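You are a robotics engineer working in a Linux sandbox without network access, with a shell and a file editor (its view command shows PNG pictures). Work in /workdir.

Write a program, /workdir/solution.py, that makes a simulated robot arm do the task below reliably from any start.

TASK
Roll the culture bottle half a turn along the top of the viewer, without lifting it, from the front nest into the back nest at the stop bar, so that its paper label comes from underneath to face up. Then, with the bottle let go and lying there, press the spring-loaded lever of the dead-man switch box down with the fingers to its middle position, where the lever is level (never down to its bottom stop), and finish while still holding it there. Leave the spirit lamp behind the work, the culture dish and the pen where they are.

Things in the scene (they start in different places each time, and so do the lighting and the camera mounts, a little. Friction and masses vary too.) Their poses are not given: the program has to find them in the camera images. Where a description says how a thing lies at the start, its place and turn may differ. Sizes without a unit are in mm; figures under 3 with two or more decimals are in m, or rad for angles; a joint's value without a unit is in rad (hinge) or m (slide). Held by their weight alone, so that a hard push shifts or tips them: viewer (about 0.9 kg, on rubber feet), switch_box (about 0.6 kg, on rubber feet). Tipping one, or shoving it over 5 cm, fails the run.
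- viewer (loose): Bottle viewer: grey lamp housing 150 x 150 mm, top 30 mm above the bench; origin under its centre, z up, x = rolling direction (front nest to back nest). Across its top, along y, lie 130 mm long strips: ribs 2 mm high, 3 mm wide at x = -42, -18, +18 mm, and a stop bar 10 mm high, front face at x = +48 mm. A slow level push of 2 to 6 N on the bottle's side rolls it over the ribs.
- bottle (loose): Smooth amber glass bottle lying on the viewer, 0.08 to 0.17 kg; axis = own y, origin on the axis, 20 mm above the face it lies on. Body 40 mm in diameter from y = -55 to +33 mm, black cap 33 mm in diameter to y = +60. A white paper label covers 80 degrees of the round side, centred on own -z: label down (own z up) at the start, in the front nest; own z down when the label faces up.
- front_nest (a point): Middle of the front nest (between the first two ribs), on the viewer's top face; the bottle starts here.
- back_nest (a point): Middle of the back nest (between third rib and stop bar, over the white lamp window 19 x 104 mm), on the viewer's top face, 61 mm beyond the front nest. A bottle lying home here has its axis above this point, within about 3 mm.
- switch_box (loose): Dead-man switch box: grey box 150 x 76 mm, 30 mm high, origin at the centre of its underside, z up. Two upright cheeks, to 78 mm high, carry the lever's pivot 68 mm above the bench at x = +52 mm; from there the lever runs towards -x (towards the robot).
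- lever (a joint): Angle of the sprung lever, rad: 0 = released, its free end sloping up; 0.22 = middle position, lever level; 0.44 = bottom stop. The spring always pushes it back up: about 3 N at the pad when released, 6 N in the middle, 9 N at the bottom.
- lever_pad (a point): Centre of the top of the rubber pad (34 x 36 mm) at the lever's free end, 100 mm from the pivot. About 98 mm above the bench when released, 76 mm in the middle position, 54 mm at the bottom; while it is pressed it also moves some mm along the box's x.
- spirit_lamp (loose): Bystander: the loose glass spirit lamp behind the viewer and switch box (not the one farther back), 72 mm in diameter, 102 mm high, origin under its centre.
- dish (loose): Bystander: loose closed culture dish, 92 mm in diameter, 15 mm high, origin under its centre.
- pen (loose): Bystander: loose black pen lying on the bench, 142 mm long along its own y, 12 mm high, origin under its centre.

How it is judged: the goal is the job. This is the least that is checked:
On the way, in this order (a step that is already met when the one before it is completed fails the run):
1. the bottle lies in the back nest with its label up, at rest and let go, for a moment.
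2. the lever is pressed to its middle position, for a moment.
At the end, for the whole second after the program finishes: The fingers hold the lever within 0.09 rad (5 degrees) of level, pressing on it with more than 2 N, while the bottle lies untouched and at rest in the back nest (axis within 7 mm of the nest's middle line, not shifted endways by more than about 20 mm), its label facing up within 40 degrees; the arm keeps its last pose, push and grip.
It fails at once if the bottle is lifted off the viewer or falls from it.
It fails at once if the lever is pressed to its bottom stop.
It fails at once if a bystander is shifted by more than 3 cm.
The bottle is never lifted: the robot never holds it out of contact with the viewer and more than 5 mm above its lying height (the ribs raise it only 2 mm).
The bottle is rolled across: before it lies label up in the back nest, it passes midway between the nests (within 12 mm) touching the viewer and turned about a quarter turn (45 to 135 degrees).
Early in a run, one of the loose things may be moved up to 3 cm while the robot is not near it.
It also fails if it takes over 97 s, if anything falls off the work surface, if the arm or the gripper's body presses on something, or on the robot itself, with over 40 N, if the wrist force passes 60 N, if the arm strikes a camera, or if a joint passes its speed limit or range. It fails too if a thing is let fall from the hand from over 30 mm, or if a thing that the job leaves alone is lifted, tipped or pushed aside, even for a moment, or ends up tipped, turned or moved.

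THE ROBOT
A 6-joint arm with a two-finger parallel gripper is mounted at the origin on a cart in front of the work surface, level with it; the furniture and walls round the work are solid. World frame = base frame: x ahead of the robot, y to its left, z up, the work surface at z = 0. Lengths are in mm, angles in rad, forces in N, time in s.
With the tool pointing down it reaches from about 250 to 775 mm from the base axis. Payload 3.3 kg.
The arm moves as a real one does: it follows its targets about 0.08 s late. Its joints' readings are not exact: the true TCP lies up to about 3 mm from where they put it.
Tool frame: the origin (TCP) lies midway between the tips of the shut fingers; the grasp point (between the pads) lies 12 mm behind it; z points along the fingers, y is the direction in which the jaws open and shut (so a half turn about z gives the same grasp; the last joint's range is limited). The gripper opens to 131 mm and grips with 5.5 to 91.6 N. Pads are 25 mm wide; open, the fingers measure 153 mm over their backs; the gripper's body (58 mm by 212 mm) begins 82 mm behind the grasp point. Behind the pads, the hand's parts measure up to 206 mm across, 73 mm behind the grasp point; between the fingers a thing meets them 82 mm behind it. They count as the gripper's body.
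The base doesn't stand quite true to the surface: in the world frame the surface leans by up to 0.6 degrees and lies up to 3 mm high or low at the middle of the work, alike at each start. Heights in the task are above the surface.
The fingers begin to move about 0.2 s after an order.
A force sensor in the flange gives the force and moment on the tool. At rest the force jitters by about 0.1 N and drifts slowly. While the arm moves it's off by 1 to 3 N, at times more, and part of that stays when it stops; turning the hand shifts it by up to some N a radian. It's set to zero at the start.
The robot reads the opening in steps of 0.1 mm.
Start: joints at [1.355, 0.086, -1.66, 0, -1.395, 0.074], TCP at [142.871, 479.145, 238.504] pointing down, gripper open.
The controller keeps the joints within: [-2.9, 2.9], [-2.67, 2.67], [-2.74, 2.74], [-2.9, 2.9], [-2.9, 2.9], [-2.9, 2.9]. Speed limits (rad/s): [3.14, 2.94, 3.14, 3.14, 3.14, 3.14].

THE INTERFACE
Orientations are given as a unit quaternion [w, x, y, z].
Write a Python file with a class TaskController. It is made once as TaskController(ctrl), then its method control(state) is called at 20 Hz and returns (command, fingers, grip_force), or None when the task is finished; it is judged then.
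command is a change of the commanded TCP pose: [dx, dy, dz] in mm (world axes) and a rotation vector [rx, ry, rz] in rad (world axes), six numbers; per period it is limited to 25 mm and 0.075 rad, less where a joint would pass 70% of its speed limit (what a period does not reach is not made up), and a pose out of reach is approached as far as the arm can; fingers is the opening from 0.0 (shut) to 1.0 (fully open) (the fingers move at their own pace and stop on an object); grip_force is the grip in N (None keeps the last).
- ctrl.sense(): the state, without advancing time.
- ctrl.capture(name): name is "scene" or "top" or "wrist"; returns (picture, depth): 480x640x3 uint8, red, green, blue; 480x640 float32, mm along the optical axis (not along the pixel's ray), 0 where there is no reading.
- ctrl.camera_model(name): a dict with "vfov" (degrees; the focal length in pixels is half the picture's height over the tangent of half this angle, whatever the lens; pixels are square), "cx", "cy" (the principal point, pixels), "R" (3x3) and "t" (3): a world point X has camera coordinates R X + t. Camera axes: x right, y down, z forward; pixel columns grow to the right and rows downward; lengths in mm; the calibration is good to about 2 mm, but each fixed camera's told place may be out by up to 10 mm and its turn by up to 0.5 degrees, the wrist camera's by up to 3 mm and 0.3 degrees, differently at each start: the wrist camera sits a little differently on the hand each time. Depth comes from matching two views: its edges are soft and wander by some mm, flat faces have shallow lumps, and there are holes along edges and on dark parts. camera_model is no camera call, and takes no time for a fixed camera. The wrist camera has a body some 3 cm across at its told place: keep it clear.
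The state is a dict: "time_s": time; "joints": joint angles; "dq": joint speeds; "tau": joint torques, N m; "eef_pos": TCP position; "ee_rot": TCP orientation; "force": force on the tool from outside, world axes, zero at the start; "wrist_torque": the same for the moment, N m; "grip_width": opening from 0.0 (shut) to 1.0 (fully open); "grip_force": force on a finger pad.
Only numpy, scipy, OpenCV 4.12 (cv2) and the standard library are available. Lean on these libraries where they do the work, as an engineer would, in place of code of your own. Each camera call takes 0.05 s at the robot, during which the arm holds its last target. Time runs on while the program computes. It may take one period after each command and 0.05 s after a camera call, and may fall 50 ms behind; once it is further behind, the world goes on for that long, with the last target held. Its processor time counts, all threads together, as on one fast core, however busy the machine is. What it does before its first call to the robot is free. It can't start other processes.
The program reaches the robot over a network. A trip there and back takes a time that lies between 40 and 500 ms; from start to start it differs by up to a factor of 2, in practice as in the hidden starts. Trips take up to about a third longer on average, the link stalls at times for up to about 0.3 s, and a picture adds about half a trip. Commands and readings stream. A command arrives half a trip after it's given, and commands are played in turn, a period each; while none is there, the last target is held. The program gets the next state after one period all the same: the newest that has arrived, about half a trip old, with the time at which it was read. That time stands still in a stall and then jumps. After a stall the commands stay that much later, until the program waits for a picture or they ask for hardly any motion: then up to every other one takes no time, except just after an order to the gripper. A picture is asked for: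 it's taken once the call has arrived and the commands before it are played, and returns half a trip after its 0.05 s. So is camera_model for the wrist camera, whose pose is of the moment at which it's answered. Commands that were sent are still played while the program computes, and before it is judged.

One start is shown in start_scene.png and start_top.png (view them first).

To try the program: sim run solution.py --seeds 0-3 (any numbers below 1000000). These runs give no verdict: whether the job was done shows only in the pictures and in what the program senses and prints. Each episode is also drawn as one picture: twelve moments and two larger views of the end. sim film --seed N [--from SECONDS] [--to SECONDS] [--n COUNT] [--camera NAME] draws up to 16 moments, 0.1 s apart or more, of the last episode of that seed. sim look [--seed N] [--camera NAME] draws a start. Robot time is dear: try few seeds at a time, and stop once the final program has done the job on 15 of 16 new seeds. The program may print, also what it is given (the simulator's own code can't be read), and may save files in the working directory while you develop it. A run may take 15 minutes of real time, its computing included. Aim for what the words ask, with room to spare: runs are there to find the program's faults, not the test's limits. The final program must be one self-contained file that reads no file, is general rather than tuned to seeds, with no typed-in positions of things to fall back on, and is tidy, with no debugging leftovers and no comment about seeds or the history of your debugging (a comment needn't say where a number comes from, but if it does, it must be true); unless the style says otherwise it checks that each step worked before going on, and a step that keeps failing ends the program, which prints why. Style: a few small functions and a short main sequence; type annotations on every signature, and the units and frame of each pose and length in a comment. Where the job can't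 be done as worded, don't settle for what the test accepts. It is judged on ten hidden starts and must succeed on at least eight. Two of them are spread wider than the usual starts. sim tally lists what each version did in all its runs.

View /workdir/start_scene.png

View /workdir/start_top.png

```bash
cd /workdir; ls -la; sim --help; sim run --help; sim look --help; sim film --help; nproc; python3 -V
```

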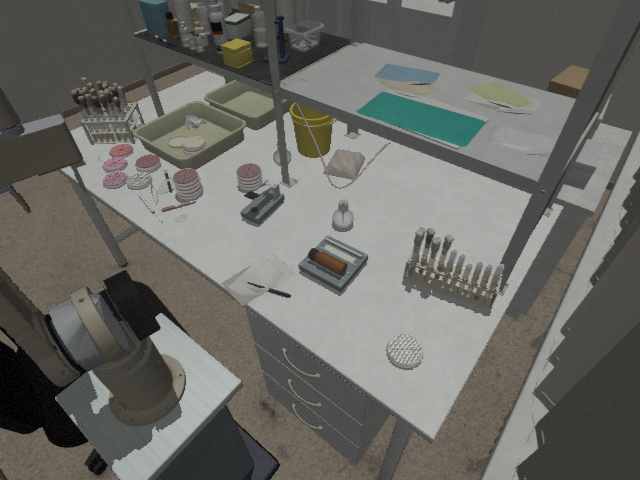

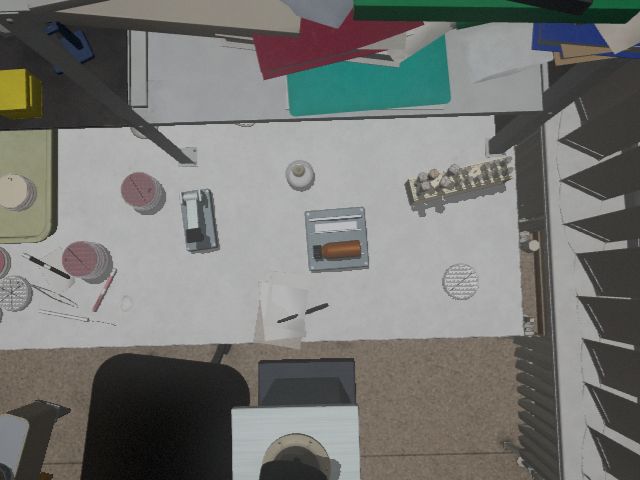

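```text
total 944
drwxr-xr-x  3 agent agent   4096 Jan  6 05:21 .
drwxr-xr-x 23 root  root    4096 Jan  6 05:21 ..
drwxr-xr-x  2 agent agent   4096 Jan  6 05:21 pics
-rw-r--r--  1 agent agent 503431 Jan  1  1970 start_scene.png
-rw-r--r--  1 agent agent 449058 Jan  1  1970 start_top.png
usage: sim [-h] {run,look,film,tally} ...

positional arguments:
  {run,look,film,tally}

options:
  -h, --help            show this help message and exit
usage: sim run [-h] [--seeds SEEDS] [--film] program

positional arguments:
  program

options:
  -h, --help     show this help message and exit
  --seeds SEEDS
  --film
usage: sim look [-h] [--seed SEED] [--camera CAMERA]

options:
  -h, --help       show this help message and exit
  --seed SEED
  --camera CAMERA
usage: sim film [-h] [--seed SEED] [--from START] [--to STOP] [--n N]
                [--camera CAMERA]

options:
  -h, --help       show this help message and exit
  --seed SEED
  --from START
  --to STOP
  --n N
  --camera CAMERA
4
Python 3.13.15
```

```bash
cd /workdir; mkdir -p data; cat > probe.py <<'E'
import numpy as np, pickle, time, os
class TaskController:
    def __init__(s, ctrl):
        s.c=ctrl; s.n=0
    def control(s, st):
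        d={'st':st}
        for n in ('scene','top','wrist'):
            t=s.c.sense()['time_s']
            d[n]=(s.c.capture(n), s.c.camera_model(n))
            print(n, t, s.c.sense()['time_s'], d[n][1])
        print(st)
        k=len(os.listdir('/workdir/data'))
        pickle.dump(d,open(f'/workdir/data/p{k}_{os.getpid()}.pkl','wb'))
        return None
E
sim run probe.py --seeds 0-5; ls data pics
```

```text
seed 0: ran (3.86 s)
  peaks (forces smoothed over 0.04 s; joint_speed as a share of its limit): {'wrist_N': 0.02, 'joint_speed': 0.0}
  printed:
    scene 0.0 0.5 {'vfov': 61.9569129433433, 'cx': 321.67332096182895, 'cy': 239.58643460659007, 'R': array([[ 0.60130935, -0.79834577, -0.03272775],
           [-0.59617426, -0.42101063, -0.68361269],
           [ 0.53198056,  0.43057414, -0.72911082]]), 't': array([-399.85504746,  333.89688529,  935.25076984])}
    top 0.5 1.2583 {'vfov': 46.459584523678664, 'cx': 321.69415375684764, 'cy': 243.54848978658293, 'R': array([[-1.53264755e-04, -9.99999933e-01, -3.31593098e-04],
           [-9.98648638e-01,  1.70290505e-04, -5.19698832e-02],
           [ 5.19699362e-02,  3.23179844e-04, -9.98648598e-01]]), 't': array([ -71.90932698,  565.95920924, 1375.12154441])}
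    wrist 1.2583 2.3417 {'vfov': 56.29342829085312, 'cx': 319.13168297340064, 'cy': 236.30602597761964, 'R': array([[ 9.58289026e-01, -2.85800790e-01,  2.25495636e-04],
           [-2.75065190e-01, -9.22077807e-01,  2.72234567e-01],
           [-7.75969298e-02, -2.60941424e-01, -9.62230892e-01]]), 't': array([ 18.75135633, 446.69019916, 562.84036386])}
    {'time_s': 0.0, 'joints': array([ 1.35499151e+00,  8.64907021e-02, -1.66076798e+00,  1.21090303e-04,
           -1.39520097e+00,  7.39679077e-02]), 'dq': array([ 0.00146835, -0.00060373, -0.0033024 , -0.00117552, -0.00138035,
           -0.00015201]), 'tau': array([-1.66350747e-01, -2.23890219e+01,  1.91095285e+01, -1.00813057e+00,
            2.40151832e-03,  2.83717763e-03]), 'eef_pos': array([142.78750572, 478.93915494, 238.08597439]), 'ee_rot': array([ 2.39007967e-04,  8.01796267e-01,  5.97597318e-01, -3.66537515e-04]), 'force': array([0., 0., 0.]), 'wrist_torque': array([-6.27189659e-05, -8.82475888e-04,  5.33818842e-04]), 'grip_force': 0.0, 'grip_width': 0.9998932764140877}
seed 1: ran (3.95 s)
  peaks (forces smoothed over 0.04 s; joint_speed as a share of its limit): {'wrist_N': 0.02, 'joint_speed': 0.0}
  printed:
    scene 0.0 0.475 {'vfov': 61.9569129433433, 'cx': 321.67332096182895, 'cy': 239.58643460659007, 'R': array([[ 0.61362064, -0.78953743, -0.01001818],
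           [-0.57340201, -0.43684796, -0.69309018],
           [ 0.54284421,  0.43103888, -0.72078127]]), 't': array([-409.94444325,  352.43937201,  909.62589508])}
    top 0.475 1.2333 {'vfov': 46.459584523678664, 'cx': 321.69415375684764, 'cy': 243.54848978658293, 'R': array([[-0.01914489, -0.99981501,  0.00185018],
           [-0.99943156,  0.01908612, -0.02778984],
           [ 0.02774938, -0.00238116, -0.99961208]]), 't': array([ -74.83304424,  528.53835516, 1380.72623199])}
    wrist 1.2333 2.45 {'vfov': 56.29342829085312, 'cx': 319.13168297340064, 'cy': 236.30602597761964, 'R': array([[ 9.58289031e-01, -2.85800774e-01,  2.25490277e-04],
           [-2.75065145e-01, -9.22077716e-01,  2.72234921e-01],
           [-7.75970314e-02, -2.60941763e-01, -9.62230792e-01]]), 't': array([ 18.75645965, 446.69024966, 562.84135218])}
    {'time_s': 0.0, 'joints': array([ 1.35500647e+00,  8.65044108e-02, -1.66078884e+00,  1.06200808e-04,
           -1.39519675e+00,  7.40074735e-02]), 'dq': array([-0.00042277,  0.00072937, -0.00289906, -0.00015118,  0.00388203,
            0.00223415]), 'tau': array([-1.64824853e-01, -2.23982490e+01,  1.91130111e+01, -1.00708559e+00,
            1.01771353e-02,  6.57520097e-03]), 'eef_pos': array([142.78362665, 478.93242915, 238.07018838]), 'ee_rot': array([ 2.54496444e-04,  8.01802836e-01,  5.97588494e-01, -3.73189297e-04]), 'force': array([0., 0., 0.]), 'wrist_torque': array([0.0102284 , 0.00681854, 0.00385417]), 'grip_force': 0.0, 'grip_width': 0.9998932764140877}
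seed 2: ran (3.68 s)
  peaks (forces smoothed over 0.04 s; joint_speed as a share of its limit): {'wrist_N': 0.02, 'joint_speed': 0.0}
  printed:
    scene 0.0 0.475 {'vfov': 61.9569129433433, 'cx': 321.67332096182895, 'cy': 239.58643460659007, 'R': array([[ 0.61666507, -0.7871964 , -0.00678354],
           [-0.57602221, -0.44533082, -0.68547711],
           [ 0.5365842 ,  0.42661727, -0.72806257]]), 't': array([-409.78298066,  323.69783277,  937.60916558])}
    top 0.475 1.1167 {'vfov': 46.459584523678664, 'cx': 321.69415375684764, 'cy': 243.54848978658293, 'R': array([[-0.03009538, -0.99952276, -0.00696576],
           [-0.99821623,  0.03041407, -0.05137445],
           [ 0.05156179,  0.0054072 , -0.99865517]]), 't': array([ -66.71249838,  553.81773315, 1402.31394189])}
    wrist 1.1167 2.1833 {'vfov': 56.29342829085312, 'cx': 319.13168297340064, 'cy': 236.30602597761964, 'R': array([[ 9.58289019e-01, -2.85800815e-01,  2.25439953e-04],
           [-2.75065188e-01, -9.22077764e-01,  2.72234715e-01],
           [-7.75970302e-02, -2.60941548e-01, -9.62230850e-01]]), 't': array([ 18.76466524, 446.68737694, 562.84036135])}
    {'time_s': 0.0, 'joints': array([ 1.35502660e+00,  8.65049228e-02, -1.66077922e+00,  1.19695387e-04,
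           -1.39521302e+00,  7.40194742e-02]), 'dq': array([-0.0007638 , -0.00097804,  0.00117525,  0.00094933,  0.00255694,
           -0.00216285]), 'tau': array([-1.66325469e-01, -2.24044515e+01,  1.91092535e+01, -1.00827084e+00,
            3.04000078e-03, -5.04607588e-03]), 'eef_pos': array([142.76910757, 478.93467304, 238.073738  ]), 'ee_rot': array([ 2.51831885e-04,  8.01801110e-01,  5.97590807e-01, -3.80244696e-04]), 'force': array([0., 0., 0.]), 'wrist_torque': array([-0.00015702,  0.00148596,  0.00112055]), 'grip_force': 0.0, 'grip_width': 0.9998932764140877}
seed 3: ran (3.45 s)
  peaks (forces smoothed over 0.04 s; joint_speed as a share of its limit): {'wrist_N': 0.02, 'joint_speed': 0.0}
  printed:
    scene 0.0 0.4 {'vfov': 61.9569129433433, 'cx': 321.67332096182895, 'cy': 239.58643460659007, 'R': array([[ 0.64795326, -0.76153127,  0.01505659],
           [-0.54523078, -0.47753475, -0.68897312],
           [ 0.53186462,  0.43821306, -0.72463049]]), 't': array([-410.17898437,  325.22713519,  932.87450391])}
    top 0.4 1.0417 {'vfov': 46.459584523678664, 'cx': 321.69415375684764, 'cy': 243.54848978658293, 'R': array([[-0.01237376, -0.99992095, -0.00223439],
           [-0.99929309,  0.01244526, -0.03547432],
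           [ 0.03549932,  0.00179386, -0.99936809]]), 't': array([ -81.9863736 ,  544.50209038, 1404.13367472])}
    wrist 1.0417 1.9583 {'vfov': 56.29342829085312, 'cx': 319.13168297340064, 'cy': 236.30602597761964, 'R': array([[ 9.58288985e-01, -2.85800929e-01,  2.25357869e-04],
           [-2.75065265e-01, -9.22077697e-01,  2.72234862e-01],
           [-7.75971791e-02, -2.60941658e-01, -9.62230809e-01]]), 't': array([ 18.75544343, 446.6902371 , 562.84116132])}
    {'time_s': 0.0, 'joints': array([ 1.35501209e+00,  8.65022313e-02, -1.66079416e+00,  1.17995465e-04,
           -1.39517661e+00,  7.39995918e-02]), 'dq': array([-0.00121416,  0.00161367, -0.00026451,  0.0014937 ,  0.00035965,
           -0.00152065]), 'tau': array([-1.72214800e-01, -2.24148724e+01,  1.91076682e+01, -1.00037656e+00,
            6.36045772e-03, -9.86511074e-04]), 'eef_pos': array([142.77798806, 478.93869243, 238.06821187]), 'ee_rot': array([ 2.44543002e-04,  8.01799420e-01,  5.97593083e-01, -3.70575862e-04]), 'force': array([0., 0., 0.]), 'wrist_torque': array([-0.00805225,  0.0012612 ,  0.00613843]), 'grip_force': 0.0, 'grip_width': 0.9998932764140877}
seed 4: ran (2.97 s)
  peaks (forces smoothed over 0.04 s; joint_speed as a share of its limit): {'wrist_N': 0.02, 'joint_speed': 0.0}
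  printed:
    scene 0.0 0.3417 {'vfov': 61.9569129433433, 'cx': 321.67332096182895, 'cy': 239.58643460659007, 'R': array([[ 0.6100651 , -0.79234262, -0.00370845],
           [-0.59033976, -0.451401  , -0.66913086],
           [ 0.52850689,  0.41040263, -0.74313535]]), 't': array([-408.74154554,  337.54889667,  937.58281395])}
    top 0.3417 0.7667 {'vfov': 46.459584523678664, 'cx': 321.69415375684764, 'cy': 243.54848978658293, 'R': array([[-0.03551394, -0.99935841,  0.00463952],
           [-0.99790088,  0.03520981, -0.05435174],
           [ 0.05415351, -0.00656003, -0.99851107]]), 't': array([ -72.9259588 ,  568.9288361 , 1360.60606247])}
    wrist 0.7667 1.5417 {'vfov': 56.29342829085312, 'cx': 319.13168297340064, 'cy': 236.30602597761964, 'R': array([[ 9.58289052e-01, -2.85800704e-01,  2.25648963e-04],
           [-2.75065110e-01, -9.22077692e-01,  2.72235035e-01],
           [-7.75968989e-02, -2.60941922e-01, -9.62230760e-01]]), 't': array([ 18.75575529, 446.69077628, 562.84166694])}
    {'time_s': 0.0, 'joints': array([ 1.35500999e+00,  8.65050405e-02, -1.66078344e+00,  1.29989698e-04,
           -1.39519362e+00,  7.39985721e-02]), 'dq': array([-0.00019805,  0.00089487, -0.00134164, -0.00125805, -0.00036231,
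            0.00049851]), 'tau': array([-1.67552612e-01, -2.24099111e+01,  1.91076367e+01, -1.00548042e+00,
           -3.25284466e-03, -3.82797445e-03]), 'eef_pos': array([142.77464954, 478.93778327, 238.07120024]), 'ee_rot': array([ 2.43065014e-04,  8.01800369e-01,  5.97591806e-01, -3.77884202e-04]), 'force': array([0., 0., 0.]), 'wrist_torque': array([ 0.00142841, -0.00267159,  0.01250175]), 'grip_force': 0.0, 'grip_width': 0.9998932764140877}
seed 5: ran (2.95 s)
  peaks (forces smoothed over 0.04 s; joint_speed as a share of its limit): {'wrist_N': 0.02, 'joint_speed': 0.0}
  printed:
    scene 0.0 0.475 {'vfov': 61.9569129433433, 'cx': 321.67332096182895, 'cy': 239.58643460659007, 'R': array([[ 0.59704403, -0.80207688, -0.01452916],
           [-0.57770052, -0.41731707, -0.7015045 ],
           [ 0.55659728,  0.42722258, -0.7125169 ]]), 't': array([-399.64839054,  370.56120323,  901.74800639])}
    top 0.475 0.8667 {'vfov': 46.459584523678664, 'cx': 321.69415375684764, 'cy': 243.54848978658293, 'R': array([[-0.02255226, -0.999745  ,  0.00115066],
           [-0.99787603,  0.02243972, -0.06115468],
           [ 0.06111327, -0.00252739, -0.99812764]]), 't': array([ -75.64638698,  555.18853137, 1389.76526113])}
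    wrist 0.8667 1.5333 {'vfov': 56.29342829085312, 'cx': 319.13168297340064, 'cy': 236.30602597761964, 'R': array([[ 9.58289029e-01, -2.85800779e-01,  2.25600945e-04],
           [-2.75065177e-01, -9.22077699e-01,  2.72234946e-01],
           [-7.75969381e-02, -2.60941817e-01, -9.62230785e-01]]), 't': array([ 18.76132031, 446.68712424, 562.84000395])}
    {'time_s': 0.0, 'joints': array([ 1.35501322e+00,  8.64891794e-02, -1.66078733e+00,  9.51841051e-05,
           -1.39519078e+00,  7.39797766e-02]), 'dq': array([ 0.00084393,  0.00313345, -0.00189704, -0.00247818,  0.00174274,
           -0.00019501]), 'tau': array([-1.66856599e-01, -2.24228076e+01,  1.91005888e+01, -1.00223723e+00,
           -5.14140970e-03,  3.29850317e-03]), 'eef_pos': array([142.78482105, 478.93595158, 238.07902464]), 'ee_rot': array([ 2.51152263e-04,  8.01791970e-01,  5.97603082e-01, -3.61064313e-04]), 'force': array([0., 0., 0.]), 'wrist_torque': array([-0.01203157, -0.00423164, -0.00102646]), 'grip_force': 0.0, 'grip_width': 0.9998932764140877}
6 run
data:
p0_863.pkl
p1_861.pkl
p2_860.pkl
p3_862.pkl
p4_900.pkl
p5_903.pkl

pics:
```

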